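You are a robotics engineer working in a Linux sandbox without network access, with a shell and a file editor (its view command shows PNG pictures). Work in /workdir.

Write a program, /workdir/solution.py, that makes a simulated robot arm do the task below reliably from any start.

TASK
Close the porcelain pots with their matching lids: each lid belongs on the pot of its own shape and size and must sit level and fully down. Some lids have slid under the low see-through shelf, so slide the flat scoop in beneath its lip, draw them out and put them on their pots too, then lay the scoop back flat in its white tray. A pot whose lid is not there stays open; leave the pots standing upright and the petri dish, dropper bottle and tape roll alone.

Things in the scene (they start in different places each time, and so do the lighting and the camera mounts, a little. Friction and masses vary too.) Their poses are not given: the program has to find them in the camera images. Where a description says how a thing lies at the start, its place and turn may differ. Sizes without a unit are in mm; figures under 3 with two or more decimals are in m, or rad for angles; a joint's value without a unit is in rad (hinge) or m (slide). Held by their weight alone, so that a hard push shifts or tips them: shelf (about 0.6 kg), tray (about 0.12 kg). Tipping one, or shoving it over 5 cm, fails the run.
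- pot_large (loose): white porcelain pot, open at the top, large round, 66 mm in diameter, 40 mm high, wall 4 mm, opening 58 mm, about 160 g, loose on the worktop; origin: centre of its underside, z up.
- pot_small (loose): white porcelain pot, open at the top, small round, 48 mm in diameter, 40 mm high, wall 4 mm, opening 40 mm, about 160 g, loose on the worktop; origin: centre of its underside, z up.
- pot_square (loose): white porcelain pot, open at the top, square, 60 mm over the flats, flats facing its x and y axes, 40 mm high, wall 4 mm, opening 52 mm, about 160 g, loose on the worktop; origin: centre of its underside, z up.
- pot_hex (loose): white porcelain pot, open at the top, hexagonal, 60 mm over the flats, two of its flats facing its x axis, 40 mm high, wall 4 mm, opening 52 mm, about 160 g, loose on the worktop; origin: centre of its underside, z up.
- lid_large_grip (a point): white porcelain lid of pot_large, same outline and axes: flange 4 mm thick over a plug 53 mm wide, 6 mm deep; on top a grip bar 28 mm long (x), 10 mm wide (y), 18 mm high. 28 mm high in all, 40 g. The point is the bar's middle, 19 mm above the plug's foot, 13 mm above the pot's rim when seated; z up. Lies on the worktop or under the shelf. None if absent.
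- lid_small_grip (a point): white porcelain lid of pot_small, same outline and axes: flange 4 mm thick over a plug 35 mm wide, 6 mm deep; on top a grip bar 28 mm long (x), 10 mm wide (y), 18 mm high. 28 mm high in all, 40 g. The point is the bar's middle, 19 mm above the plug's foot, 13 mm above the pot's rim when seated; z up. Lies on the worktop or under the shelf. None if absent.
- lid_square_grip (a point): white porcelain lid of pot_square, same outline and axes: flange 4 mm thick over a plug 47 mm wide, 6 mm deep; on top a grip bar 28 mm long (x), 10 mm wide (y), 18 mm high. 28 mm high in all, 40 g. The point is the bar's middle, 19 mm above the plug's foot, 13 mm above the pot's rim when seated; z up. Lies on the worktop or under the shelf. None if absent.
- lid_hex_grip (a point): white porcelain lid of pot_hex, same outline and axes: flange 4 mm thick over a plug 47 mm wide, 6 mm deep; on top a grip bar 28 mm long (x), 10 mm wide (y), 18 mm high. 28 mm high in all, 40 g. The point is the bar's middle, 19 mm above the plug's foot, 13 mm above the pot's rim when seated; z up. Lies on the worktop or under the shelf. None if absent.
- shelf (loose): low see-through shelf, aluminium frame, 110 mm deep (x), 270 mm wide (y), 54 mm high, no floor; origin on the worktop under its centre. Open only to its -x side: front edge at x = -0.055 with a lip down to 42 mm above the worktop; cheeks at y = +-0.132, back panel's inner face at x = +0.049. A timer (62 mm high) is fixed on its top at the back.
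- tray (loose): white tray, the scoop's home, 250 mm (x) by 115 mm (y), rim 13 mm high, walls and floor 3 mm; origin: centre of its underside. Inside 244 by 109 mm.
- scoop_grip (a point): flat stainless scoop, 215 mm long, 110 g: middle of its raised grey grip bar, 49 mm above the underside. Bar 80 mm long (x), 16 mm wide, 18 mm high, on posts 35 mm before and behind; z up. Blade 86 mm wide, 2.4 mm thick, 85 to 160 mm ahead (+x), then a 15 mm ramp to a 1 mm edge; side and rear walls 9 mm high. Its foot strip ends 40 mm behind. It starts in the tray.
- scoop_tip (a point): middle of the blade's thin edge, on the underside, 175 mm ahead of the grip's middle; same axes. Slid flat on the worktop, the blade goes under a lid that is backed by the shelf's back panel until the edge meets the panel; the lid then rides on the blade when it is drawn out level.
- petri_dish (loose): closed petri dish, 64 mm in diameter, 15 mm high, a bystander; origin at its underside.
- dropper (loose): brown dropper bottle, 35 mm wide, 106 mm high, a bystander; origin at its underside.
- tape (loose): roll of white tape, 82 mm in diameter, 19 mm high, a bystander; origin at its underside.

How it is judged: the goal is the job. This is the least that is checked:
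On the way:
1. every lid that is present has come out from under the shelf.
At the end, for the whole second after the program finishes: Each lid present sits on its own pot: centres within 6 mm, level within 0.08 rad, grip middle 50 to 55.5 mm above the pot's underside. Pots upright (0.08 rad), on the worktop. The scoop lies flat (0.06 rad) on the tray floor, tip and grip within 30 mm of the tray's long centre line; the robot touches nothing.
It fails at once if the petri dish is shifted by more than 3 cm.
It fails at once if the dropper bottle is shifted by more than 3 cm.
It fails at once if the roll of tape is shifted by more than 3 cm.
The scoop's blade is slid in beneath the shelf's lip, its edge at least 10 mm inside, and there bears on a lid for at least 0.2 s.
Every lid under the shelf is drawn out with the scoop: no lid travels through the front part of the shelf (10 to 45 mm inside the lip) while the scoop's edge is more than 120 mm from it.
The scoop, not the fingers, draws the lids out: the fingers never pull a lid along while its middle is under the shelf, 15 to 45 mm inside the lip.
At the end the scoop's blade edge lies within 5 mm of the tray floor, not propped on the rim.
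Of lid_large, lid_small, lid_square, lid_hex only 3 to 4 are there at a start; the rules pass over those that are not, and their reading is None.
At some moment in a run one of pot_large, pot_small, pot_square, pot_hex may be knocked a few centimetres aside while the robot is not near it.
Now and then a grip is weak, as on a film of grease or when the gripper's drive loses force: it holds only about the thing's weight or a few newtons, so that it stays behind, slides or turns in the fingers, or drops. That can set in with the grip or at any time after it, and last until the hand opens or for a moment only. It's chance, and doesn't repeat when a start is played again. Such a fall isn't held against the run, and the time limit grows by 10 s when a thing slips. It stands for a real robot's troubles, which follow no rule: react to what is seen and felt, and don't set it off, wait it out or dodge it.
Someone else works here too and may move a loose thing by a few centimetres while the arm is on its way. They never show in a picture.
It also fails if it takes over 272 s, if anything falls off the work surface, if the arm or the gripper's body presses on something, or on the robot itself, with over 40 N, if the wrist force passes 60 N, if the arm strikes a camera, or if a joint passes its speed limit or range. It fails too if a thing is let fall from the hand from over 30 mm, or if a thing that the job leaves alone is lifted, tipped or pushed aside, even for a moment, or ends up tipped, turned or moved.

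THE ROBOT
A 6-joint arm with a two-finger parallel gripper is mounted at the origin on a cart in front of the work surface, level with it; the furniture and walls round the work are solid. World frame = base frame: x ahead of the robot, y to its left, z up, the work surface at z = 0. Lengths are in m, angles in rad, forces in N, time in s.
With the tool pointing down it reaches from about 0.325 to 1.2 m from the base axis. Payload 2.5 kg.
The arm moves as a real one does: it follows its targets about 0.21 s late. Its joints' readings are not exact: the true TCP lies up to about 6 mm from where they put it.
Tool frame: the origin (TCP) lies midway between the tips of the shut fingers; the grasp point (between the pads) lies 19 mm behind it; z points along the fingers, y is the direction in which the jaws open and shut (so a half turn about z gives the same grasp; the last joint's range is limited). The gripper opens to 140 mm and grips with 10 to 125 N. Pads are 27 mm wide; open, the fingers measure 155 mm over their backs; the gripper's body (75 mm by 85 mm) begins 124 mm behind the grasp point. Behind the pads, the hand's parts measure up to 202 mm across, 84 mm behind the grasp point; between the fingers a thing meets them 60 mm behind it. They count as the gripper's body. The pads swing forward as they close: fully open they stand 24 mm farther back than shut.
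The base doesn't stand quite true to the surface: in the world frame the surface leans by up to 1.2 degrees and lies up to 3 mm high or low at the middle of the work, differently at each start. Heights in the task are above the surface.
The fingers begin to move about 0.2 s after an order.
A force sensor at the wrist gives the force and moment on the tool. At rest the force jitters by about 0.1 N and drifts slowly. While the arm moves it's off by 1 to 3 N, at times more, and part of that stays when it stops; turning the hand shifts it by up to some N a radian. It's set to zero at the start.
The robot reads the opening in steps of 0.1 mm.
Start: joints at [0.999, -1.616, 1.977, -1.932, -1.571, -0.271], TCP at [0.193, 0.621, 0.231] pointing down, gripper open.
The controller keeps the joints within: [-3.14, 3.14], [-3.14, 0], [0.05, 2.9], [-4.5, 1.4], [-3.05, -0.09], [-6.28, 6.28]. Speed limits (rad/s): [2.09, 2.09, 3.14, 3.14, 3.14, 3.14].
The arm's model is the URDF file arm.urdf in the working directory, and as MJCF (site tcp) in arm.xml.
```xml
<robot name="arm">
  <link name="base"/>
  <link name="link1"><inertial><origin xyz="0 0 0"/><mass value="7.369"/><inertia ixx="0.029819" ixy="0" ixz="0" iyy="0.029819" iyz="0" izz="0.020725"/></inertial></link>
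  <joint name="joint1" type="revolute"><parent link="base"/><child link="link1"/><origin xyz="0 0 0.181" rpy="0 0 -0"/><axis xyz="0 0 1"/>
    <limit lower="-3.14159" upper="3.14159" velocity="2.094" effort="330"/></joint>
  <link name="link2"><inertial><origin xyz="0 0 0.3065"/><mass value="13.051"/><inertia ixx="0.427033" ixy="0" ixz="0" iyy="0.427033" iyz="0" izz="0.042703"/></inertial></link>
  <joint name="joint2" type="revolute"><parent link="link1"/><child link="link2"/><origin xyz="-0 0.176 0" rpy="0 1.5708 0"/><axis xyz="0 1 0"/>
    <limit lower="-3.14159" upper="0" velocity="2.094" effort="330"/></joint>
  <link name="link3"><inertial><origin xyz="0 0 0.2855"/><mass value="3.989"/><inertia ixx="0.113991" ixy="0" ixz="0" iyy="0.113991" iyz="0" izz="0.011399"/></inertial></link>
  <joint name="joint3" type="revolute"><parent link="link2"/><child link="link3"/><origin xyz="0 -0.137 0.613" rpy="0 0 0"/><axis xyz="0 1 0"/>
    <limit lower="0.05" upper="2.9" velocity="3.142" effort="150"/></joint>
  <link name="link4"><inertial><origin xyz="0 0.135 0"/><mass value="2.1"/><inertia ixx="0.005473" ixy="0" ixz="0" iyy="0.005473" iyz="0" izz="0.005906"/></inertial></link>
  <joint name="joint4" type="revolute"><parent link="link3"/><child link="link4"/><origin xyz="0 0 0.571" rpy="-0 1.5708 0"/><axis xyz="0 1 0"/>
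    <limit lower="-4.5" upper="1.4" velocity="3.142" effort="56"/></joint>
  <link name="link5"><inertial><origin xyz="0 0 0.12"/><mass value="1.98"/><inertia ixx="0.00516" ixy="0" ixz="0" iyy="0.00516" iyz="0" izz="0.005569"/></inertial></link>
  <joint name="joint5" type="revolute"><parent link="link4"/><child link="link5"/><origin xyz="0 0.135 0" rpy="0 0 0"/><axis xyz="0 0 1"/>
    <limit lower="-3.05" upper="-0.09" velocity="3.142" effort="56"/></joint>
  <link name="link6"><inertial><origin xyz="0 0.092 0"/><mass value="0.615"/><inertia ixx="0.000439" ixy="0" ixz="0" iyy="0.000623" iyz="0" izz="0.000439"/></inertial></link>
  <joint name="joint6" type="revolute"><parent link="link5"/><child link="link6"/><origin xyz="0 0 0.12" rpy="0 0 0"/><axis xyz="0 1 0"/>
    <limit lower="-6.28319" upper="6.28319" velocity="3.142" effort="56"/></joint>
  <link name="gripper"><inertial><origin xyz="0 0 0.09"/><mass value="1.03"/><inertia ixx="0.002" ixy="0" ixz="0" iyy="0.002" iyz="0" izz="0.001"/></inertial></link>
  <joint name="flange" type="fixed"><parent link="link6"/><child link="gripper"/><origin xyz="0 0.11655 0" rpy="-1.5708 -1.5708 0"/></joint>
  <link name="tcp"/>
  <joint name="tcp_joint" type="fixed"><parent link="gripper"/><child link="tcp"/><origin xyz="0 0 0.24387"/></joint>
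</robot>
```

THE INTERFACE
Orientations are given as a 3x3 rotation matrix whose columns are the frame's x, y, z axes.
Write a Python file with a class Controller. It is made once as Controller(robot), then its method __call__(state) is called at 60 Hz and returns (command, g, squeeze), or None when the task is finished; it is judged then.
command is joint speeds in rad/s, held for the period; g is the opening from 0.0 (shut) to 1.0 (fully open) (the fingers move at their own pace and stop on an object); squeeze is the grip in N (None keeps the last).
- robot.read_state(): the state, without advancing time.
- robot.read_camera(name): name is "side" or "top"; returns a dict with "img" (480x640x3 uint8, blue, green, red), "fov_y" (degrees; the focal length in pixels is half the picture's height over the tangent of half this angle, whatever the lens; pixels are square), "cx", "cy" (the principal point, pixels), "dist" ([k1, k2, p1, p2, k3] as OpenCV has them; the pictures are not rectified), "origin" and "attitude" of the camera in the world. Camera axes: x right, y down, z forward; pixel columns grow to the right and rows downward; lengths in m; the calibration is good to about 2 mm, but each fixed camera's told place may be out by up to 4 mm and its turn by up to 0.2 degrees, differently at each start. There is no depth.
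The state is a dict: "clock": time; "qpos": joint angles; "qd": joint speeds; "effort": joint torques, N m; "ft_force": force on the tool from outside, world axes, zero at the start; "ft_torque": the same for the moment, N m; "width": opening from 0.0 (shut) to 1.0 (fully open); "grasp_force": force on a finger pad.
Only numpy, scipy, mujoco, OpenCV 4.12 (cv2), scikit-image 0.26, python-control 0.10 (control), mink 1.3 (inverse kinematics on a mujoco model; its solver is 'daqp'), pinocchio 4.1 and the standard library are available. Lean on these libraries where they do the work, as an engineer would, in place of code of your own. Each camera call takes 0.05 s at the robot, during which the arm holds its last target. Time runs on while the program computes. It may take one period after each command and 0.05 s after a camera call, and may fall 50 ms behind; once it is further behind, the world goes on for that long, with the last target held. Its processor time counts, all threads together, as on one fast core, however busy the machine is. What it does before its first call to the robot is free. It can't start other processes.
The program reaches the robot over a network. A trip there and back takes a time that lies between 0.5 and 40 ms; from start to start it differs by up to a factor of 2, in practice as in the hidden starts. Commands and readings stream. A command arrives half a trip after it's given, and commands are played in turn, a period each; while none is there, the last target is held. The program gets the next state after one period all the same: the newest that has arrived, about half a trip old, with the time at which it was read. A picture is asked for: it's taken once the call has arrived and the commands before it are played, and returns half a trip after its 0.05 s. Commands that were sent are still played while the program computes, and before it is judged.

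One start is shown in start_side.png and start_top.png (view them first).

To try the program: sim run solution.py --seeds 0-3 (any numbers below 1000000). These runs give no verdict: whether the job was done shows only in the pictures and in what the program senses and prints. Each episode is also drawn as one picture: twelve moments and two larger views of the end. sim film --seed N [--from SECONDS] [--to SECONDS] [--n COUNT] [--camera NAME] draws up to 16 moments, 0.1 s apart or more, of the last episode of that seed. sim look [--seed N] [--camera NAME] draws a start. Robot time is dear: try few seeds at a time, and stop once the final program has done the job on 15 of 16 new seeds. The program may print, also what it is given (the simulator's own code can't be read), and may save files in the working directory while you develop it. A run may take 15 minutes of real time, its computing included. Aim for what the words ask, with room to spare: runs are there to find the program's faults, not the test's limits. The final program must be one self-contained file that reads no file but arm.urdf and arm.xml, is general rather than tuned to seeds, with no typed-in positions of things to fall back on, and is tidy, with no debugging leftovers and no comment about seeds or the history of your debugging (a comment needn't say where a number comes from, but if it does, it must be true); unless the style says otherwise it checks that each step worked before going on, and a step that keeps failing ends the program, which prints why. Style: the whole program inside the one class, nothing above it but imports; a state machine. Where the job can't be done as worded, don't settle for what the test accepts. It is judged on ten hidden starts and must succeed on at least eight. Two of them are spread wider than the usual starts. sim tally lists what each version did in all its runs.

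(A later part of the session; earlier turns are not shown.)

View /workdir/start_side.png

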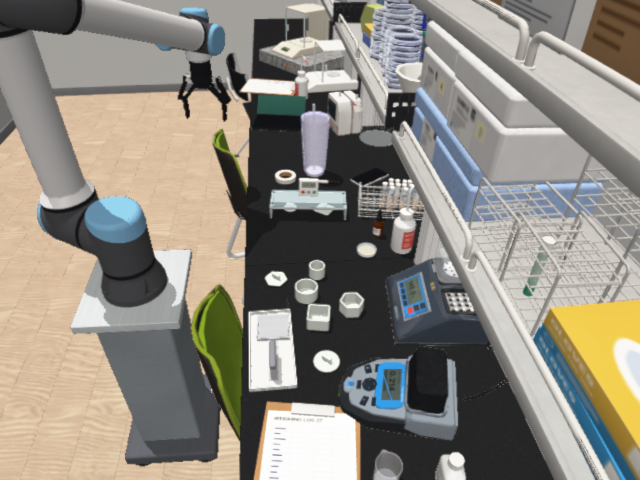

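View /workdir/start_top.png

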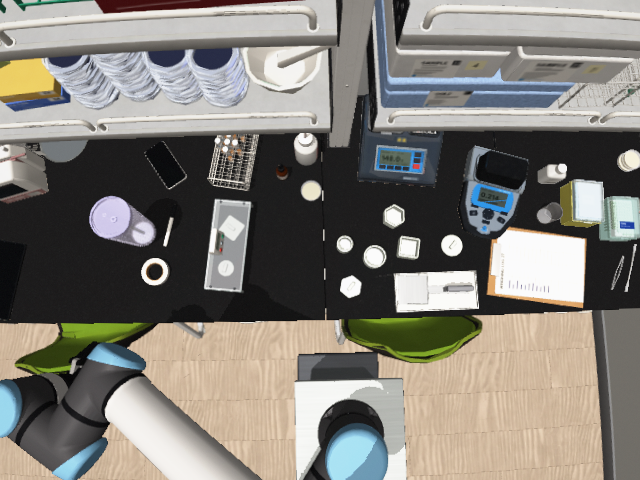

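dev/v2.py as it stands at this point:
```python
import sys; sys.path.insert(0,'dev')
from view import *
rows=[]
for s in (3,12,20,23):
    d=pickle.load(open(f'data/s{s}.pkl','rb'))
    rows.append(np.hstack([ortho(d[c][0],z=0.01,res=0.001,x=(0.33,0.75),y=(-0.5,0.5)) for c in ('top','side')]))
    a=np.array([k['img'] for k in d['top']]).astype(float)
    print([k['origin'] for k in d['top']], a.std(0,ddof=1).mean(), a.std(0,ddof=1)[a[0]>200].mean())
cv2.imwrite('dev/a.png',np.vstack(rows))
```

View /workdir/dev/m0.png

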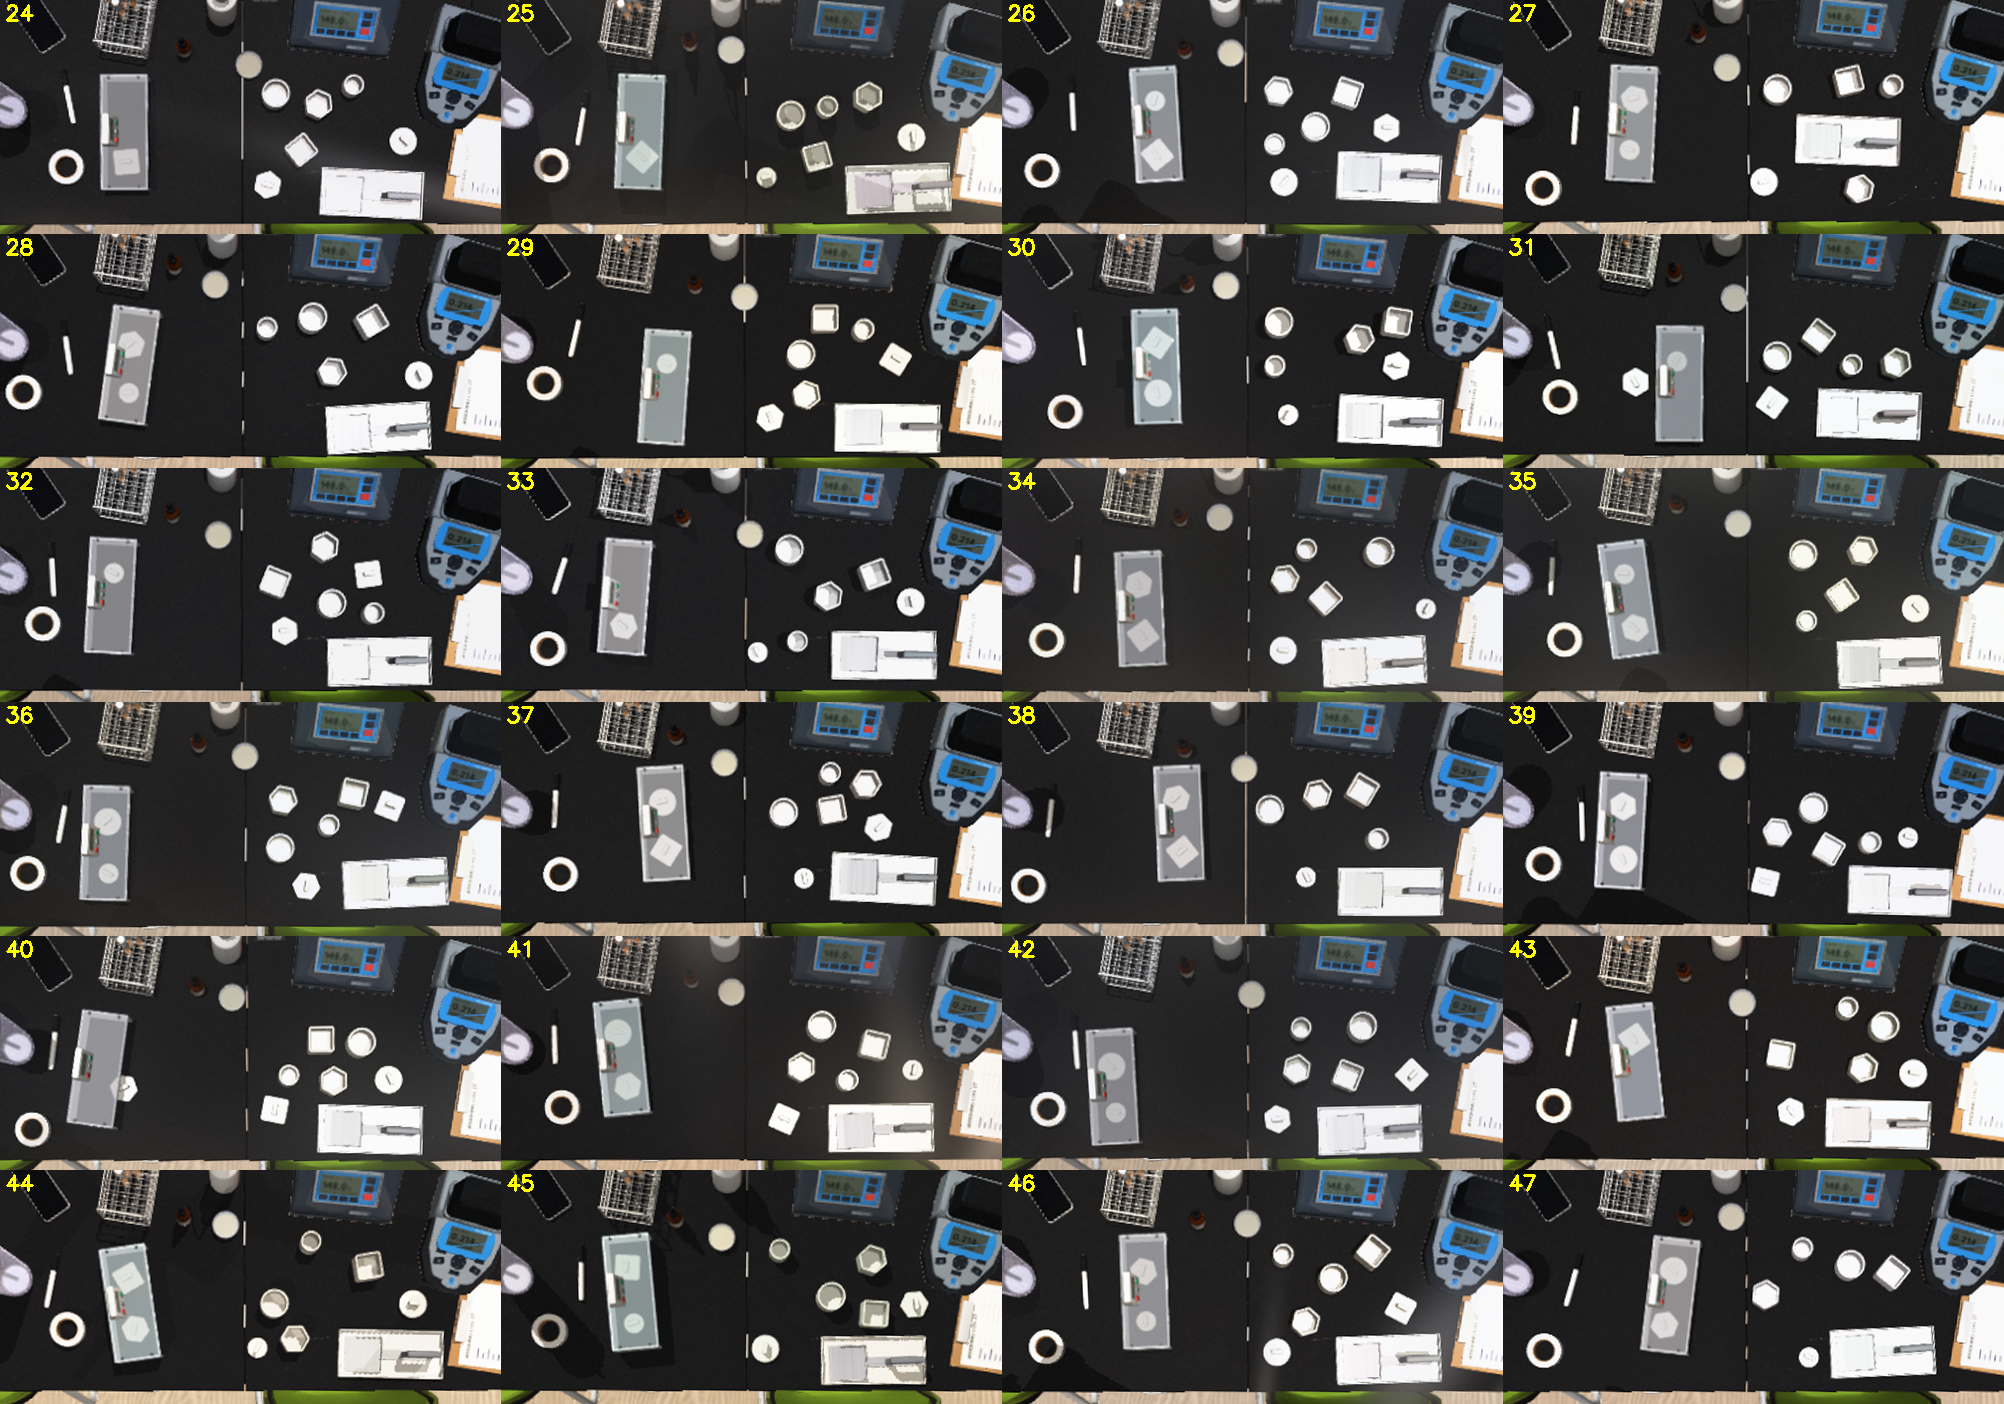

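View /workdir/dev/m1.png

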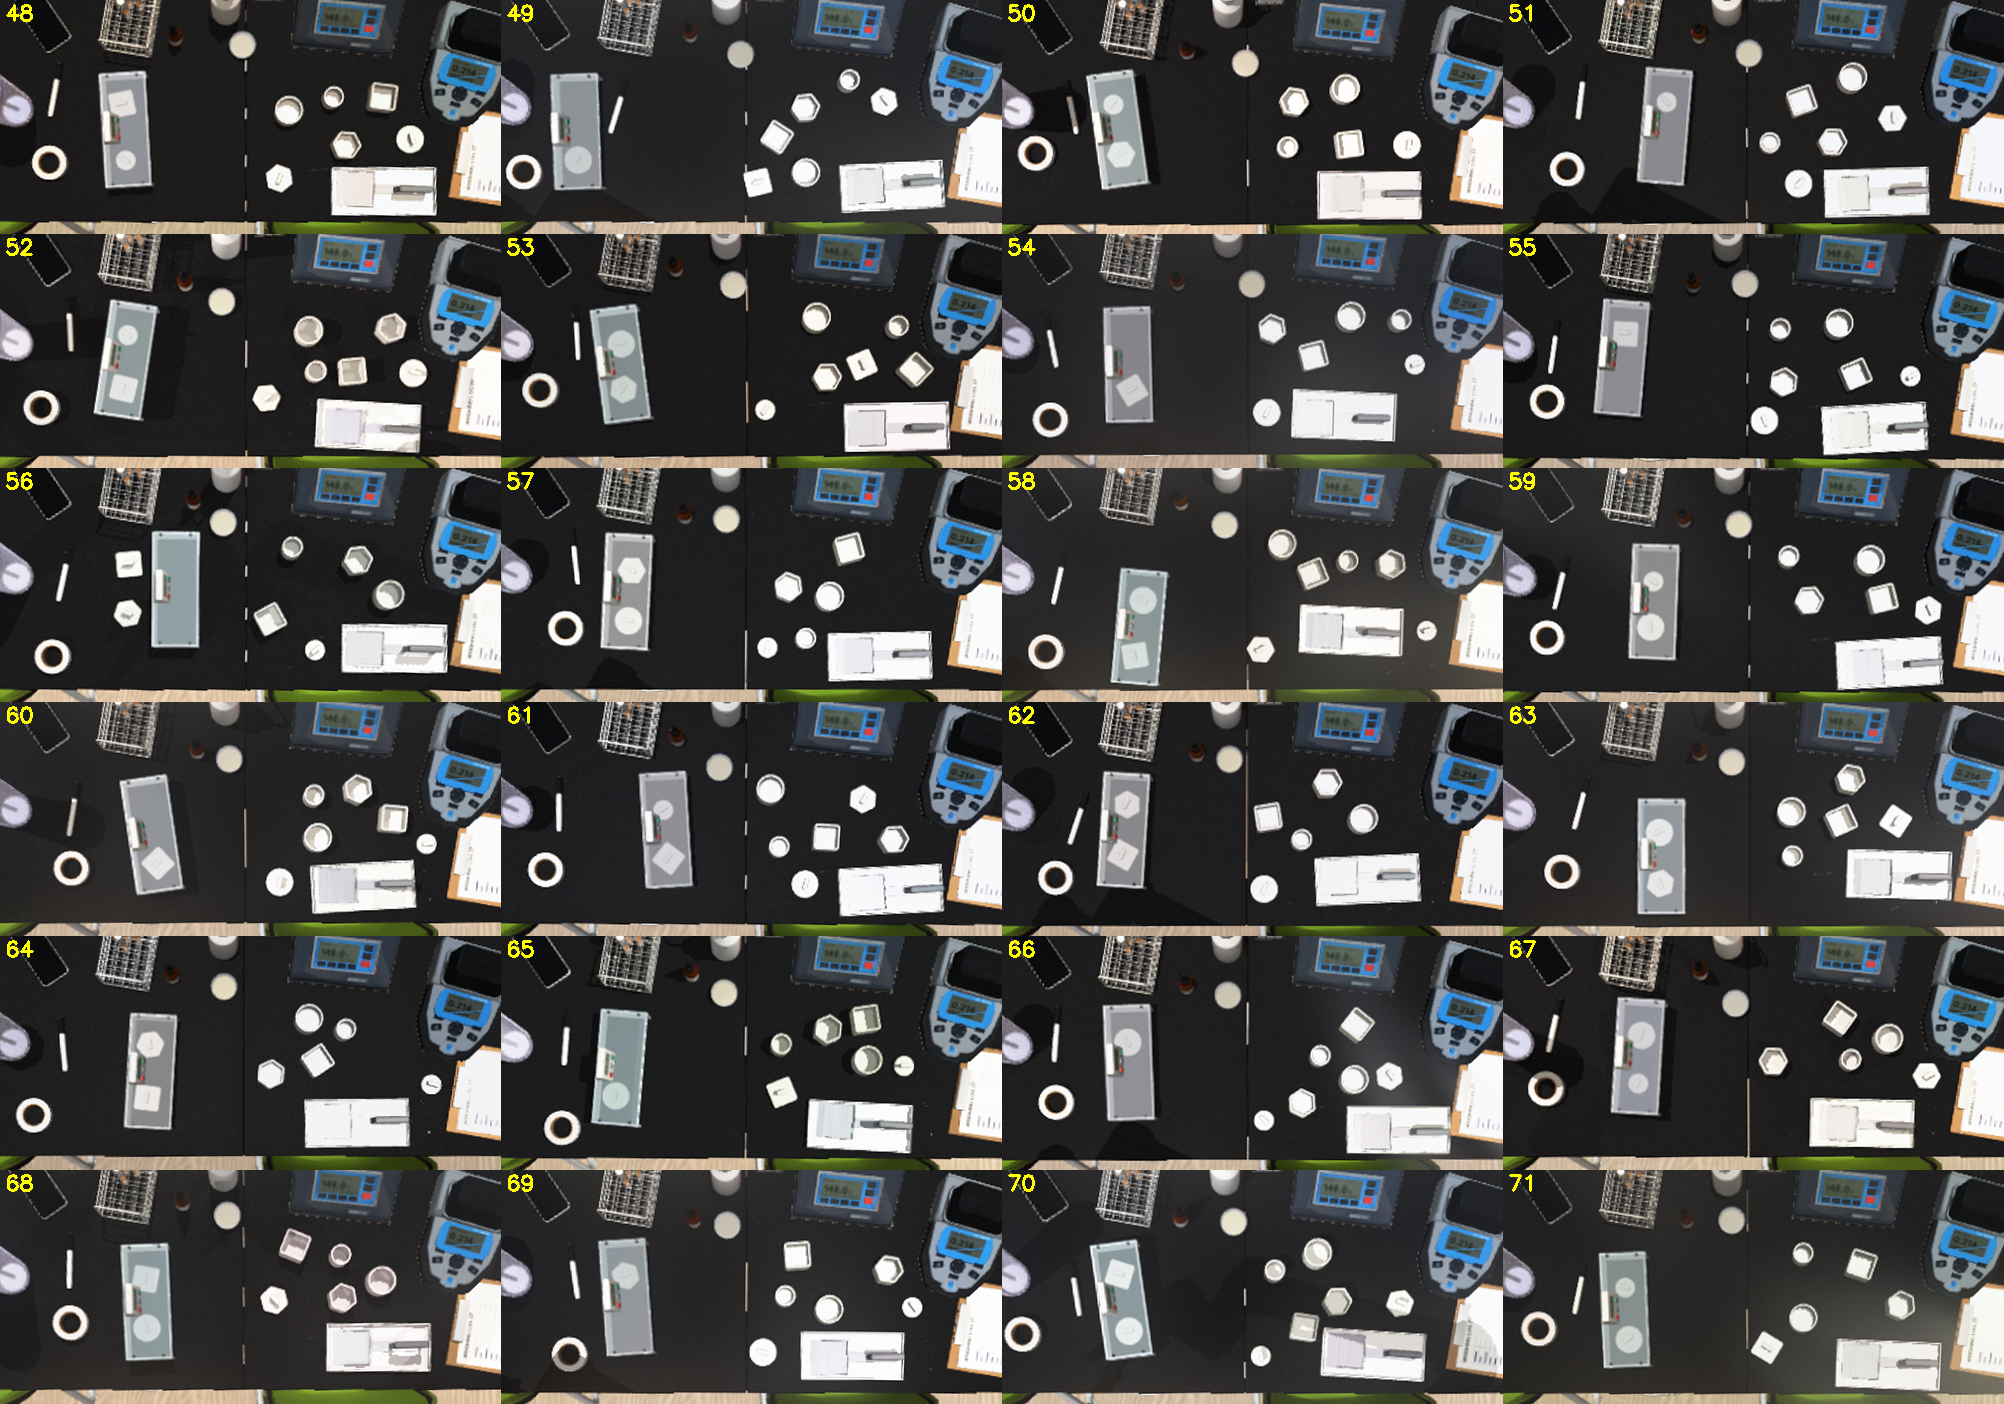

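```bash
cd /workdir; mkdir -p parts; cat > parts/20_models.py <<'E'
    # ------------------------------------------------------------------ shapes of the things

    @staticmethod
    def rect(x0, x1, y0, y1):
        return np.array([[x1, y0], [x1, y1], [x0, y1], [x0, y0]], float)

    @staticmethod
    def polygon(width, sides=0):
        """Regular outline `width` over the flats, one flat facing +x; no sides means round."""
        n = sides or 24
        angles = (np.arange(n) - 0.5) * 2 * np.pi / n
        radius = width / 2 / (np.cos(np.pi / n) if sides else 1.0)
        return radius * np.c_[np.cos(angles), np.sin(angles)]

    @staticmethod
    def deck(outline, z, shade):
        """An upward face, as a list of (corners, normal, shade); faces of one shade look alike."""
        return [(np.c_[outline, np.full(len(outline), z)], (0, 0, 1), shade)]

    @staticmethod
    def walls(outline, z0, z1, shade, inward=False):
        faces = []
        for i, (a, b) in enumerate(zip(outline, np.roll(outline, -1, 0))):
            normal = np.array([b[1] - a[1], a[0] - b[0], 0]) * (-1 if inward else 1)
            sector = i * 8 // len(outline)
            faces.append((np.array([[*a, z0], [*b, z0], [*b, z1], [*a, z1]]), normal, (shade, sector)))
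        return faces

    def block(self, outline, z0, z1, shade, top=None):
        return self.walls(outline, z0, z1, shade) + self.deck(outline, z1, top or shade)

    def vessel(self, outer, inner, floor, height):
        faces = self.deck(inner, floor, 'floor') + self.walls(inner, floor, height, 'inside', inward=True)
        faces += self.walls(outer, 0, height, 'outside')
        for i in range(len(outer)):
            faces += self.deck(np.array([outer[i - 1], outer[i], inner[i], inner[i - 1]]), height, 'top')
        return faces

    @staticmethod
    def model(faces, solids):
        """Pack faces, in drawing order, and solids, as (outline, height), for drawing and planning."""
        shades = list(dict.fromkeys(face[2] for face in faces))
        ends = np.cumsum([len(face[0]) for face in faces])
        return SimpleNamespace(points=np.vstack([face[0] for face in faces]), solids=solids, shades=shades,
                               first=np.r_[0, ends[:-1]], ends=ends,
                               normals=np.array([face[1] for face in faces], float),
                               labels=np.array([shades.index(face[2]) for face in faces]))

    def build_models(self):
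        rect, block, deck, model = self.rect, self.block, self.deck, self.model
        models = {}
        bar = rect(-0.014, 0.014, -0.005, 0.005)
        for shape, (width, sides) in self.SHAPES.items():
            outer, opening, plug = (self.polygon(width - less, sides) for less in (0, 0.008, 0.013))
            flange = self.walls(plug, 0, 0.006, 'plug') + block(outer, 0.006, 0.010, 'edge', 'top')
            capped = self.walls(outer, 0, 0.044, 'outside') + deck(outer, 0.044, 'top')
            models['pot', shape] = model(self.vessel(outer, opening, 0.004, 0.040), [(outer, 0.040)])
            models['capped', shape] = model(capped, [(outer, 0.062)])
            models['flange', shape] = model(flange, [(outer, 0.028)])
            models['lid', shape] = model(flange + block(bar, 0.010, 0.028, 'bar', 'top'), [(outer, 0.028)])

        dish = self.polygon(0.064)
        models['petri', None] = model(block(dish, 0, 0.015, 'rim') + deck(self.polygon(0.057), 0.010, 'top'),
                                      [(dish, 0.015)])
        bottle = self.polygon(0.045)
        models['dropper', None] = model(block(bottle, 0, 0.106, 'top'), [(bottle, 0.106)])

        rim = rect(-0.125, 0.125, -0.0575, 0.0575)
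        models['tray', None] = model(self.vessel(rim, rect(-0.122, 0.122, -0.0545, 0.0545), 0.003, 0.013),
                                     [(rim, 0.013)])

        blade, strip = rect(0.085, 0.175, -0.043, 0.043), rect(-0.040, 0.085, -0.012, 0.012)
        faces = deck(strip, 0.0024, 'strip') + deck(blade, 0.0024, 'top')
        for wall in (rect(0.085, 0.087, -0.043, 0.043), rect(0.085, 0.160, -0.043, -0.041),
                     rect(0.085, 0.160, 0.041, 0.043)):
            faces += block(wall, 0.0024, 0.009, 'wall', 'top')
        for x in (-0.035, 0.035):
            faces += self.walls(rect(x - 0.005, x + 0.005, -0.007, 0.007), 0.0024, 0.040, 'post')
        faces += block(rect(-0.040, 0.040, -0.008, 0.008), 0.040, 0.058, 'bar')
        models['scoop', None] = model(faces, [(blade, 0.009), (strip, 0.003),
                                              (rect(-0.040, 0.040, -0.012, 0.012), 0.058)])

        plate, timer = rect(-0.055, 0.055, -0.135, 0.135), rect(0.026, 0.046, -0.038, 0.038)
        faces = block(rect(-0.055, 0.055, 0.129, 0.135), 0, 0.054, 'cheek', 'top')
        faces += block(rect(-0.055, 0.055, -0.135, -0.129), 0, 0.054, 'cheek', 'top')
        faces += block(plate, 0.042, 0.054, 'lip', 'top') + deck(rect(-0.051, 0.049, -0.129, 0.129), 0.054, 'glass')
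        faces += self.walls(rect(-0.055, 0.049, -0.129, 0.129), 0, 0.054, 'panel', inward=True)[:1]
        faces += block(timer, 0.054, 0.116, 'timer')
        models['shelf', None] = model(faces, [(plate, 0.054), (timer, 0.116)])
        return models

    def thing(self, kind, shape, pose):
        """A thing in the scene; its pose is (x, y, height of its underside, yaw)."""
        return SimpleNamespace(kind=kind, shape=shape, model=self.models[kind, shape], pose=np.array(pose, float))

    @staticmethod
    def turned(points, yaw):
        points = np.array(points, float)
        c, s = np.cos(yaw), np.sin(yaw)
        points[..., :2] = points[..., :2] @ [[c, s], [-s, c]]
        return points

    def outward(self, pose, points):
        """Points (2D or 3D) given in the frame at `pose`, in the scene."""
        return self.turned(points, pose[3]) + pose[:np.shape(points)[-1]]

    def inward(self, pose, points):
        """Points (2D or 3D) of the scene, in the frame at `pose`."""
        return self.turned(points - pose[:np.shape(points)[-1]], -pose[3])

    @staticmethod
    def wrap(angle, period=2 * np.pi):
        return (angle + period / 2) % period - period / 2

E
cat > parts/30_camera.py <<'E'
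    # ------------------------------------------------------------------ cameras and model fitting

    def picture(self, name):
        """Take a picture; the camera's pose in it is the best one known in the scene frame."""
        shot = self.robot.read_camera(name)
        origin, attitude = self.mounts.setdefault(name, (np.array(shot['origin']), np.array(shot['attitude'])))
        return SimpleNamespace(name=name, colour=shot['img'], origin=origin, attitude=attitude,
                               grey=shot['img'].mean(2, dtype=np.float32), dist=np.array(shot['dist'], float),
                               focal=shot['img'].shape[0] / 2 / np.tan(np.radians(shot['fov_y']) / 2),
                               centre=np.array([shot['cx'], shot['cy']]))

    @staticmethod
    def project(view, points):
        local = (points - view.origin) @ view.attitude
        flat = local[..., :2] / local[..., 2:]
        k1, k2, p1, p2, k3 = view.dist
        r2 = (flat ** 2).sum(-1, keepdims=True)
        gain = 1 + r2 * (k1 + r2 * (k2 + r2 * k3)) + 2 * (flat @ [p2, p1])[..., None]
        return (flat * gain + r2 * [p2, p1]) * view.focal + view.centre

    @staticmethod
    def along_ray(view, point, z):
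        """Where the camera's ray through `point` is at height z."""
        return view.origin + (point - view.origin) * (z - view.origin[2]) / (point[2] - view.origin[2])

    def plan_view(self, view, z, image=None):
        """The picture resampled on the map's grid at height z."""
        uv = self.project(view, np.dstack([self.grid, np.full(self.grid.shape[:2], z)])).astype(np.float32)
        return cv2.remap(view.grey if image is None else image, uv, None, cv2.INTER_LINEAR)

    def window(self, view, points, margin):
        """Pixel box (left, top, right, bottom) round the points."""
        uv = self.project(view, points)
        size = view.grey.shape[::-1]
        return np.r_[np.clip(uv.min(0) - margin, 0, size), np.clip(uv.max(0) + margin + 1, 0, size)].astype(int)

    def paint(self, canvas, view, box, thing, pose, first_label):
        """Draw the shade labels of a thing's visible faces into the supersampled canvas of a box."""
        model = thing.model
        points = self.outward(pose, model.points)
        uv = np.rint(((self.project(view, points) - box[:2] + 0.5) * self.FINE - 0.5) * 16).astype(np.int32)
        facing = (self.turned(model.normals, pose[3]) * (view.origin - points[model.first])).sum(1) > 0
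        for a, b, label in zip(model.first[facing], model.ends[facing], model.labels[facing]):
            cv2.fillConvexPoly(canvas, uv[a:b], int(label) + first_label, shift=4)
        return canvas

    def depth(self, view, thing):
        """Drawing order: the tray lies under the scoop, that under the rest; these go from far to near."""
        rank = {'tray': 0, 'scoop': 1}.get(thing.kind, 2)
        return rank, -np.linalg.norm(thing.pose[:3] + [0, 0, 0.02] - view.origin)

    def stage(self, view, box, thing, others, on_top=False):
        """Prepare to compare a thing with a box of a picture: other things are drawn behind and before it."""
        width, height = box[2:] - box[:2]
        layers = np.zeros((2, height * self.FINE, width * self.FINE), np.uint8)
        count = 1 + len(thing.model.shades)
        for other in sorted(others, key=lambda item: self.depth(view, item)):
            reach = self.window(view, self.outward(other.pose, other.model.points), 1)
            if (reach[:2] < box[2:]).all() and (reach[2:] > box[:2]).all():
                before = not on_top and self.depth(view, other) > self.depth(view, thing)
                self.paint(layers[int(before)], view, box, other, other.pose, count)
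                count += len(other.model.shades)
        pixel = np.arange(width * height).reshape(height, width).repeat(self.FINE, 0).repeat(self.FINE, 1)
        return SimpleNamespace(view=view, box=box, thing=thing, behind=layers[0], before=layers[1], count=count,
                               bins=pixel * count, seen=view.grey[box[1]:box[3], box[0]:box[2]])

    def draw(self, stage, pose):
        canvas = self.paint(stage.behind.copy(), stage.view, stage.box, stage.thing, pose, 1)
        return cv2.copyTo(stage.before, stage.before, canvas)

    def compare(self, stage, pose, blur=0.0):
        """Give each shade the brightness that fits best; return those, the misfit and the pixel weights."""
        sigma = np.hypot(self.LENS_BLUR, blur)
        cover = np.bincount((stage.bins + self.draw(stage, pose)).ravel(), minlength=stage.seen.size * stage.count)
        cover = cover.reshape(*stage.seen.shape, -1).astype(np.float32) / self.FINE ** 2
        used = np.flatnonzero(cover.any((0, 1)))
        basis = cv2.GaussianBlur(np.ascontiguousarray(cover[..., used]), (0, 0), sigma).reshape(-1, len(used))
        seen = (cv2.GaussianBlur(stage.seen, (0, 0), blur) if blur else stage.seen).ravel()
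        weight = np.ones_like(seen)
        for _ in range(3):
            weighted = basis.T * weight
            levels = np.linalg.solve(weighted @ basis + 0.1 * np.eye(len(used)), weighted @ seen + 0.1 * 160)
            levels = levels.clip(0, 290).astype(np.float32)
            misfit = seen - basis @ levels
            weight = 1 / (1 + (misfit / self.MISFIT) ** 2)
        table = np.full(256, 160, np.float32)
        table[used] = levels
        return SimpleNamespace(pose=np.array(pose), levels=table, basis=basis, misfit=misfit, weight=weight,
                               sigma=sigma, cost=float(-np.log(weight).sum()))

    def fit(self, stage, pose, blurs=(1.5, 0, 0), turn=True):
        """Slide and turn the staged thing until its drawing matches the picture (Gauss-Newton)."""
        pose = np.array(pose, float)
        size = np.abs(stage.thing.model.points[:, :2]).max()
        steps = np.diag([0.001, 0.001, 0, 0.001 / size])[[0, 1, 3] if turn else [0, 1]]
        for blur in blurs:
            now = self.compare(stage, pose, blur)
            slopes = []
            for step in steps:
                change = cv2.LUT(self.draw(stage, pose + step), now.levels) \
                    - cv2.LUT(self.draw(stage, pose - step), now.levels)
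                change = cv2.resize(change / 2, stage.seen.shape[::-1], interpolation=cv2.INTER_AREA)
                slopes.append(cv2.GaussianBlur(change, (0, 0), now.sigma).ravel())
            system = np.c_[np.transpose(slopes), now.basis].astype(float)
            weighted = system.T * now.weight
            damping = np.r_[np.full(len(steps), 30.0), np.full(now.basis.shape[1], 0.1)]
            update = np.linalg.solve(weighted @ system + np.diag(damping), weighted @ now.misfit)
            pose += (1.2 * update[:len(steps)]).clip(-6, 6) @ steps
        return self.compare(stage, pose)

    def refit(self, view, thing, others, blurs=(1.5, 0, 0), turn=True, on_top=False):
        box = self.window(view, self.outward(thing.pose, thing.model.points), 3 + 2 * max(blurs))
        return self.fit(self.stage(view, box, thing, others, on_top), thing.pose, blurs, turn)

E
cat > dev/head.py <<'E'
from types import SimpleNamespace
import cv2, numpy as np, pickle, time
from scipy import ndimage, optimize
from scipy.spatial.transform import Rotation
from skimage.feature import peak_local_max
class Controller:
    SHAPES = {'large': (0.066, 0), 'small': (0.048, 0), 'square': (0.060, 4), 'hex': (0.060, 6)}
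    FINE=4; LENS_BLUR=0.5; MISFIT=30.0; CELL=0.002
    def __init__(self, robot):
        cv2.setNumThreads(1)
        self.robot=robot; self.models=self.build_models(); self.mounts={}
        self.grid=np.dstack(np.meshgrid(np.arange(0.32,0.82,self.CELL),np.arange(-0.52,0.58,self.CELL),indexing='ij'))
        self.scene=None; self.lids=set()
E
cat > parts/40_survey.py <<'E'
    # ------------------------------------------------------------------ finding the things

    def cells(self, xy):
        """Map coordinates (row, column) of scene points."""
        return (np.asarray(xy)[..., :2] - self.grid[0, 0]) / self.CELL

    def fill(self, image, outline, value=1):
        corners = np.rint(self.cells(outline)[:, ::-1] * 16).astype(np.int32)
        return cv2.fillConvexPoly(image, corners, value, shift=4)

    def silhouette(self, view, thing, z, grow=0.0):
        """Map of what a thing hides at height z, as seen from the camera."""
        model, hidden = thing.model, np.zeros(self.grid.shape[:2], np.uint8)
        points = self.outward(thing.pose, model.points)
        points = view.origin + (points - view.origin) * (z - view.origin[2]) / (points[:, 2:] - view.origin[2])
        for a, b in zip(model.first, model.ends):
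            self.fill(hidden, points[a:b])
        return self.distance(hidden) <= grow

    def distance(self, occupied):
        """Map of the distance to the nearest occupied cell."""
        return cv2.distanceTransform((occupied == 0).astype(np.uint8), cv2.DIST_L2, 5) * self.CELL

    def bright(self, view, z):
        """Map of what stands out from the dark worktop, glare or not."""
        plan = self.plan_view(view, z)
        worktop = cv2.morphologyEx(cv2.blur(plan, (5, 5)), cv2.MORPH_OPEN, np.ones((75, 75), np.uint8))
        return plan > worktop + 45

    def search(self, evidence, outlines, yaws):
        """Best (x, y, yaw) for outlines that cover positive evidence and are ringed by negative."""
        coarse = cv2.resize(evidence.astype(np.float32), None, fx=0.5, fy=0.5, interpolation=cv2.INTER_AREA)
        half = int(np.linalg.norm(np.vstack(outlines), axis=1).max() / (2 * self.CELL)) + 5
        found = []
        for yaw in yaws:
            inside = np.zeros((2 * half + 1, 2 * half + 1), np.uint8)
            for outline in outlines:
                corners = self.turned(outline, yaw)[:, ::-1] / (2 * self.CELL) + half
                cv2.fillConvexPoly(inside, np.rint(corners * 16).astype(np.int32), 1, shift=4)
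            kernel = 2.0 * inside - cv2.dilate(inside, np.ones((7, 7), np.uint8))
            score = cv2.filter2D(coarse, -1, kernel / np.abs(kernel).sum(), borderType=cv2.BORDER_CONSTANT)
            _, best, _, (column, row) = cv2.minMaxLoc(score)
            found.append((best, *(self.grid[2 * row, 2 * column] + self.CELL / 2), yaw))
        return max(found)

    def find_fixture(self, top, kind, z):
        """Find the shelf or the tray by its outline at height z; of its two headings, the better fit."""
        known = getattr(self.scene, kind, None)
        yaws = np.radians(np.arange(0, 180, 4)) if known is None else known.pose[3] + np.radians(np.arange(-20, 21, 4))
        outline = self.models[kind, None].solids[0][0]
        score, x, y, yaw = self.search(2.0 * self.bright(top, z) - 1, [outline], yaws)
        thing = self.thing(kind, None, (x, y, 0, yaw))
        box = self.window(top, self.outward(thing.pose, thing.model.points), 8)
        stage = self.stage(top, box, thing, [])
        halves = (0, np.pi) if known is None and kind == 'shelf' else (0,)
        fits = [self.fit(stage, thing.pose + [0, 0, 0, half], (1.5, 0, 0)) for half in halves]
        thing.pose = min(fits, key=lambda result: result.cost).pose
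        thing.score = score
        return thing

    def candidates(self, top, scene):
        """Centres of the bright round patches that may be pots or lids, and whether under the shelf."""
        z = 0.010
        plan = self.plan_view(top, z)
        shelf = self.silhouette(top, scene.shelf, z, 0.002)
        covered = self.silhouette(top, scene.tray, z, 0.002) | self.silhouette(top, scene.scoop, z, 0.002)
        glass = np.percentile(plan[shelf], 25)
        patches = np.where(shelf, plan > glass + 0.25 * (250 - glass), self.bright(top, z) & ~covered)
        patches = cv2.morphologyEx(patches.astype(np.uint8), cv2.MORPH_CLOSE, np.ones((3, 3), np.uint8))
        holes, _ = ndimage.label(patches == 0)
        patches[np.bincount(holes.ravel())[holes] < 120] = 1
        room = cv2.GaussianBlur(self.distance(patches == 0), (0, 0), 1.5)
        found = []
        for row, column in peak_local_max(room, min_distance=12, threshold_abs=0.016, exclude_border=5):
            ring = self.grid[row, column] + self.polygon(2 * (1.2 * room[row, column] + 0.012))
            joined = ndimage.map_coordinates(patches, self.cells(ring).T, order=0, mode='nearest').mean()
            if room[row, column] < 0.042 and joined < 0.5:
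                found.append(np.r_[self.grid[row, column], z])
        return found

    def identify(self, views, point, kinds, others, on_top=False):
        """Fit every shape of the given kinds at a candidate; return the best fit of each, best first."""
        top = views[0]
        reach = np.vstack([np.c_[point[:2] + self.polygon(0.088), np.full(24, z)] for z in (0, 0.04)])
        guesses = []
        for kind, shape in self.models:
            if kind in kinds:
                thing = self.thing(kind, shape, (0, 0, 0, 0))
                centre = self.along_ray(top, point, 0.009 if kind in ('flange', 'petri') else 0.022)
                stage = self.stage(top, self.window(top, reach, 2), thing, others, on_top)
                thing.sides = self.SHAPES[shape][1] if shape else 0
                yaws = np.radians(np.arange(0, 360 / thing.sides, 15)) if thing.sides else [0]
                start = min((self.compare(stage, (*centre[:2], 0, yaw)) for yaw in yaws), key=lambda r: r.cost)
                result = self.fit(stage, start.pose, (1.0,), thing.sides > 0)
                guesses.append((result.cost, stage, result.pose))
        things = []
        for _, stage, pose in sorted(guesses, key=lambda guess: guess[0])[:4]:
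            thing = stage.thing
            result = self.fit(stage, pose, (0, 0), thing.sides > 0)
            thing.pose, thing.cost = result.pose, result.cost
            thing.costs=[result.cost]
            for side in views[1:]:
                stage = self.stage(side, self.window(side, reach, 4), thing, others)
                blurs = (1.0, 0, 0) if self.scene else (3.0, 2.0, 1.0, 0, 0)
                result = self.fit(stage, thing.pose, blurs, turn=False)
                thing.side_pose = result.pose
                thing.cost += result.cost
                thing.costs.append(result.cost)
            things.append(thing)
        return sorted(things, key=lambda thing: thing.cost)

E
cat > dev/t1.py <<'E'
import sys,pickle,numpy as np,time
exec(open('dev/head.py').read()+''.join(open('parts/'+f).read() for f in ('20_models.py','30_camera.py','40_survey.py')))
class Rob:
    def __init__(s,d): s.d=d
    def read_camera(s,n): return s.d[n][0]
for s in eval(sys.argv[1]):
    c=Controller(Rob(pickle.load(open(f'data/s{s}.pkl','rb')))); t0=time.process_time()
    top,side=c.picture('top'),c.picture('side')
    sc=SimpleNamespace(shelf=c.find_fixture(top,'shelf',0.05),tray=c.find_fixture(top,'tray',0.01))
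    sc.scoop=c.thing('scoop',None,(0,0,0,0))
    t1=time.process_time()
    print(s,'shelf',sc.shelf.pose.round(3),round(sc.shelf.score,2),'tray',sc.tray.pose.round(3),round(sc.tray.score,2))
    for p in c.candidates(top,sc):
        l=c.inward(sc.shelf.pose,p); under=abs(l[0])<0.075 and abs(l[1])<0.135
        r=c.identify([top] if under else [top,side],p,('flange',) if under else ('pot','flange','capped','petri'),[sc.shelf,sc.tray],under)
        print('   ',p[:2].round(3),' | '.join(f'{t.kind} {t.shape} {np.round(t.costs)}' for t in r), '' if under else ((r[0].side_pose-r[0].pose)[:2]*1000).round(1))
    print('   time',t1-t0,time.process_time()-t1)
E
OMP_NUM_THREADS=1 python dev/t1.py "[0,3,20,23,45,47,56]"
```

```text
0 shelf [0.546 0.367 0.    1.423] 0.91 tray [ 0.405 -0.233  0.     1.59 ] 0.96
    [ 0.66  -0.242] pot large [ 66. 112.] | pot hex [219. 225.] | capped large [261. 420.] | capped hex [359. 432.] [-4.7 -0.1]
    [ 0.514 -0.192] pot square [ 81. 473.] | capped square [226. 755.] | pot large [374. 735.] | flange square [ 396. 1291.] [-3.8  0.8]
    [ 0.532 -0.306] flange large [ 65. 309.] | petri None [ 97. 443.] | pot large [ 94. 535.] | flange hex [190. 467.] [-4.1 -1. ]
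    [ 0.678 -0.05 ] pot hex [ 73. 319.] | pot large [216. 397.] | capped hex [222. 472.] | capped large [336. 512.] [-5.2  2.1]
    [0.71 0.06] petri None [ 42. 348.] | flange large [101. 374.] | flange hex [120. 415.] | pot large [ 88. 762.] [-5.   2.9]
    [ 0.44  -0.012] flange hex [ 48. 109.] | petri None [150. 168.] | pot hex [ 85. 367.] | capped hex [103. 428.] [-4.4  2.7]
    [0.61  0.364] flange square [192.] | flange large [259.] | flange hex [270.] | flange small [451.] 
    [ 0.55  -0.112] pot small [249. 806.] | capped small [323. 902.] | pot hex [429. 905.] | flange small [ 394. 1244.] [-4.7  0.9]
    [ 0.598 -0.434] pot large [1466. 2109.] | capped large [1533. 2290.] | capped hex [1545. 2278.] | pot hex [1556. 2297.] [ 5.2 -0.8]
    [0.488 0.382] flange small [208.] | flange hex [380.] | flange large [415.] | flange square [432.] 
    [ 0.728 -0.416] pot square [ 961. 1413.] | pot hex [ 969. 1754.] | pot large [ 944. 1787.] | petri None [1048. 2013.] [-14.   13.3]
    [ 0.766 -0.404] pot square [920. 734.] | pot hex [957. 738.] | pot large [916. 790.] | pot small [1004.  863.] [-9.7 12.9]
   time 0.259710668 0.744331687
3 shelf [0.506 0.379 0.    1.6  ] 0.89 tray [ 0.399 -0.3    0.     1.528] 0.89
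    [ 0.642 -0.146] pot large [104.  71.] | pot hex [263. 179.] | petri None [331. 704.] | flange large [330. 785.] [ 0.5 -3.7]
    [0.732 0.096] petri None [ 58. 315.] | flange large [ 97. 330.] | flange hex [128. 360.] | pot large [ 90. 521.] [ 2.1 -2.5]
    [ 0.536 -0.18 ] pot square [ 96. 345.] | pot hex [343. 640.] | capped square [233. 764.] | flange square [ 317. 1186.] [ 1.2 -5.9]
    [ 0.456 -0.11 ] pot hex [139. 206.] | pot large [261. 299.] | capped hex [226. 509.] | flange hex [271. 869.] [ 1.7 -8. ]
    [0.574 0.384] flange large [177.] | flange hex [196.] | flange square [248.] | flange small [370.] 
    [ 0.548 -0.058] flange square [ 64. 270.] | pot square [106. 727.] | capped square [115. 823.] | capped hex [317. 638.] [ 1.3 -6.7]
    [ 0.654 -0.412] capped large [1321. 1908.] | pot large [1321. 1916.] | capped square [1302. 2039.] | pot square [1302. 2042.] [ 1.9 11.1]
    [ 0.692 -0.006] pot small [ 71. 419.] | capped small [156. 519.] | pot hex [244. 668.] | flange small [211. 762.] [ 1.2 -2.9]
    [ 0.598 -0.438] pot large [1482. 2057.] | pot hex [1564. 2221.] | capped large [1565. 2384.] | capped hex [1579. 2443.] [ 6.3 -3.5]
    [ 0.512 -0.292] flange small [ 63. 413.] | pot small [ 76. 571.] | capped small [ 88. 686.] | pot large [144. 641.] [ 0.9 -6.2]
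    [ 0.724 -0.418] pot square [ 970. 1364.] | pot large [ 939. 1932.] | pot hex [ 974. 2138.] | petri None [1051. 2294.] [-15.8  14.6]
   time 0.23733513100000003 0.7279339699999998
20 shelf [0.533 0.333 0.    1.577] 0.93 tray [ 0.413 -0.3    0.     1.63 ] 0.93
    [ 0.676 -0.084] pot large [205.  58.] | pot hex [334. 166.] | capped hex [450. 159.] | petri None [430. 631.] [1.6 4.3]
    [0.424 0.002] flange large [174. 557.] | petri None [220. 612.] | pot large [159. 747.] | capped large [168. 843.] [ 2.8 -2. ]
    [0.536 0.   ] pot square [255. 147.] | capped square [511. 311.] | pot large [547. 452.] | pot hex [540. 500.] [2.6 0.5]
    [0.728 0.094] petri None [106. 247.] | flange large [125. 281.] | flange hex [180. 331.] | pot large [132. 405.] [3.  5.2]
    [ 0.554 -0.17 ] pot hex [305. 204.] | pot large [454. 320.] | capped hex [523. 290.] | petri None [478. 753.] [2.  4.2]
    [ 0.608 -0.258] flange hex [142. 296.] | petri None [222. 383.] | flange large [256. 391.] | pot hex [152. 656.] [1.9 6.4]
    [0.468 0.34 ] flange square [197.] | flange large [285.] | flange hex [291.] | flange small [501.] 
    [ 0.658 -0.418] pot large [ 917. 1355.] | capped square [ 915. 1438.] | capped large [ 918. 1442.] | pot square [ 915. 1477.] [10.   2.4]
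    [ 0.45  -0.092] pot small [155. 919.] | capped small [300. 994.] | pot large [ 314. 1186.] | pot hex [ 319. 1355.] [2.1 1.3]
    [0.598 0.334] flange small [234.] | flange hex [427.] | flange large [463.] | flange square [473.] 
    [ 0.728 -0.424] pot square [ 629. 1478.] | pot large [ 600. 1729.] | pot hex [ 630. 1789.] | petri None [ 682. 1843.] [-15.9 -12.2]
    [0.558 0.374] flange small [663.] | flange hex [789.] | flange large [805.] | flange square [811.] 
    [ 0.802 -0.13 ] pot large [525. 613.] | pot square [505. 635.] | pot hex [524. 646.] | capped small [523. 656.] [-18.5 -21.5]
   time 0.23486109999999982 0.723950098
23 shelf [0.546 0.351 0.    1.453] 0.94 tray [ 0.404 -0.208  0.     1.534] 0.94
    [ 0.548 -0.244] pot large [191. 245.] | pot hex [321. 403.] | capped large [306. 454.] | capped hex [351. 526.] [-2.9  9.5]
    [ 0.646 -0.282] pot square [179. 433.] | capped square [303. 642.] | pot large [412. 795.] | pot hex [435. 882.] [-2.3 10.1]
    [ 0.602 -0.12 ] pot hex [137. 235.] | pot large [274. 314.] | capped hex [261. 400.] | petri None [318. 752.] [-3.4  8.2]
    [0.714 0.114] petri None [ 48. 206.] | flange large [ 95. 218.] | flange hex [124. 259.] | pot large [ 89. 348.] [-3.4  7.1]
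    [0.432 0.   ] flange square [ 91. 131.] | pot square [ 96. 467.] | capped square [104. 604.] | pot large [340. 433.] [-4.4  5.3]
    [0.502 0.358] flange hex [219.] | flange large [260.] | flange square [318.] | flange small [418.] 
    [ 0.656 -0.414] pot large [1235. 1589.] | capped large [1233. 1700.] | capped square [1204. 1753.] | pot square [1229. 1775.] [10.2  3.7]
    [0.606 0.012] pot small [163. 192.] | capped small [253. 282.] | pot hex [295. 436.] | petri None [328. 452.] [-3.7  7.8]
    [ 0.598 -0.44 ] pot large [1460. 2703.] | pot hex [1544. 2782.] | capped square [1547. 2823.] | capped large [1529. 2854.] [0.5 1.5]
    [ 0.528 -0.336] flange small [ 86. 403.] | pot square [204. 804.] | pot large [166. 865.] | pot hex [199. 961.] [-2.2  8.9]
   time 0.2257084869999999 0.6202386380000005
45 shelf [0.564 0.334 0.    1.663] 0.92 tray [ 0.405 -0.244  0.     1.575] 0.93
    [0.788 0.372] pot square [1192.  872.] | capped square [1200.  872.] | pot large [1231.  867.] | pot hex [1232.  885.] [  4.6 -12.1]
    [ 0.558 -0.142] pot large [205. 483.] | pot hex [321. 601.] | capped large [392. 615.] | capped hex [418. 624.] [-9.  10.7]
    [ 0.518 -0.248] pot square [259. 494.] | capped square [402. 630.] | pot large [548. 709.] | pot hex [540. 770.] [-8.9 11.1]
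    [0.434 0.016] flange large [241. 148.] | petri None [273. 203.] | pot large [280. 307.] | capped large [309. 389.] [-10.1  11.1]
    [ 0.646 -0.24 ] pot hex [155.  88.] | pot large [315. 174.] | capped hex [337. 209.] | capped large [389. 262.] [-8.5 10.5]
    [0.702 0.122] petri None [ 37. 106.] | flange large [128. 132.] | flange hex [121. 168.] | pot large [ 67. 275.] [-8.7 11.8]
    [ 0.54  -0.344] flange hex [127. 648.] | petri None [219. 746.] | flange large [270. 762.] | pot hex [154. 945.] [-8.1 10.1]
    [0.632 0.348] flange square [300.] | flange hex [332.] | flange large [346.] | flange small [521.] 
    [ 0.66  -0.412] pot large [1095. 1279.] | capped square [1071. 1393.] | capped large [1090. 1379.] | pot square [1075. 1411.] [5.1 3. ]
    [ 0.672 -0.018] pot small [53. 72.] | capped small [180. 139.] | pot hex [210. 311.] | flange small [263. 487.] [-9.2 11.4]
    [0.494 0.334] flange small [110.] | flange hex [330.] | flange large [375.] | flange square [405.] 
    [ 0.77  -0.408] pot large [867. 967.] | pot square [878. 986.] | pot hex [901. 997.] | pot small [960. 999.] [-10.1  -6.1]
   time 0.22979528800000004 0.6915369759999992
47 shelf [0.555 0.244 0.    1.451] 0.95 tray [ 0.424 -0.263  0.     1.613] 0.95
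    [ 0.636 -0.184] pot large [ 63. 540.] | pot hex [240. 687.] | capped large [232. 887.] | capped hex [356. 947.] [-5.8 -3.4]
    [ 0.614 -0.284] pot square [ 91. 546.] | capped square [ 305. 1049.] | pot hex [417. 937.] | pot large [407. 950.] [-5.8 -2.1]
    [0.564 0.02 ] pot hex [127.  54.] | pot large [236. 139.] | capped hex [199. 244.] | petri None [283. 544.] [-5.6 -5.4]
    [0.752 0.102] petri None [ 90. 293.] | flange large [158. 295.] | flange hex [160. 330.] | pot large [126. 410.] [-3.4 -0.7]
    [0.624 0.242] flange large [183.] | flange hex [203.] | flange square [273.] | flange small [449.] 
    [0.49  0.266] flange hex [98.] | flange large [144.] | flange square [211.] | flange small [350.] 
    [ 0.676 -0.07 ] pot small [ 41. 218.] | capped small [150. 344.] | pot hex [284. 542.] | flange small [239. 679.] [-6.  -4.8]
    [ 0.412 -0.084] flange small [ 75. 169.] | pot small [ 88. 312.] | capped small [ 93. 308.] | pot hex [152. 504.] [-4.7 -2.4]
    [ 0.728 -0.412] pot square [ 903. 1362.] | capped hex [ 979. 1474.] | pot large [ 877. 1753.] | pot hex [ 904. 1830.] [-14.3  13.4]
   time 0.22983994799999952 0.5353534870000001
56 shelf [0.565 0.227 0.    1.564] 0.93 tray [ 0.428 -0.299  0.     1.567] 0.92
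    [ 0.558 -0.286] pot large [232. 308.] | pot hex [357. 455.] | capped large [464. 488.] | capped hex [526. 589.] [0.  5.2]
    [ 0.642 -0.21 ] pot hex [220. 305.] | pot large [386. 426.] | capped hex [420. 474.] | petri None [450. 877.] [-0.1  3.2]
    [0.5   0.002] pot square [211. 138.] | capped square [333. 295.] | pot hex [488. 342.] | flange square [446. 843.] [-0.1  1. ]
    [0.734 0.116] petri None [ 54. 167.] | flange large [134. 181.] | flange hex [138. 219.] | pot large [ 86. 306.] [0.9 2.1]
    [0.632 0.344] flange square [116. 324.] | pot square [127. 334.] | capped square [150. 333.] | petri None [338. 329.] [-0.6 -6.5]
    [0.514 0.346] flange hex [ 96. 285.] | pot hex [114. 340.] | petri None [191. 288.] | capped hex [149. 340.] [ 0.8 -4.2]
    [ 0.658 -0.416] pot large [1213. 1398.] | capped large [1210. 1481.] | pot square [1200. 1504.] | capped square [1199. 1522.] [ 9.  -0.4]
    [ 0.674 -0.052] pot small [87. 42.] | capped small [267. 121.] | petri None [295. 299.] | pot large [309. 359.] [-0.5  1.1]
    [ 0.598 -0.442] pot large [1481. 2290.] | pot hex [1557. 2424.] | capped large [1538. 2494.] | capped hex [1536. 2584.] [4.8 0.6]
    [ 0.424 -0.106] flange small [ 74. 413.] | pot small [ 75. 518.] | capped small [ 81. 537.] | pot hex [129. 699.] [0.6 3.4]
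    [ 0.728 -0.422] pot square [ 913. 1553.] | pot large [ 890. 1803.] | pot hex [ 919. 1858.] | petri None [ 999. 1974.] [-16.4  -5.6]
    [ 0.802 -0.128] pot square [514. 572.] | pot large [523. 574.] | pot hex [525. 592.] | pot small [537. 631.] [ -0.9 -20.8]
   time 0.22667753700000048 0.755672251
```

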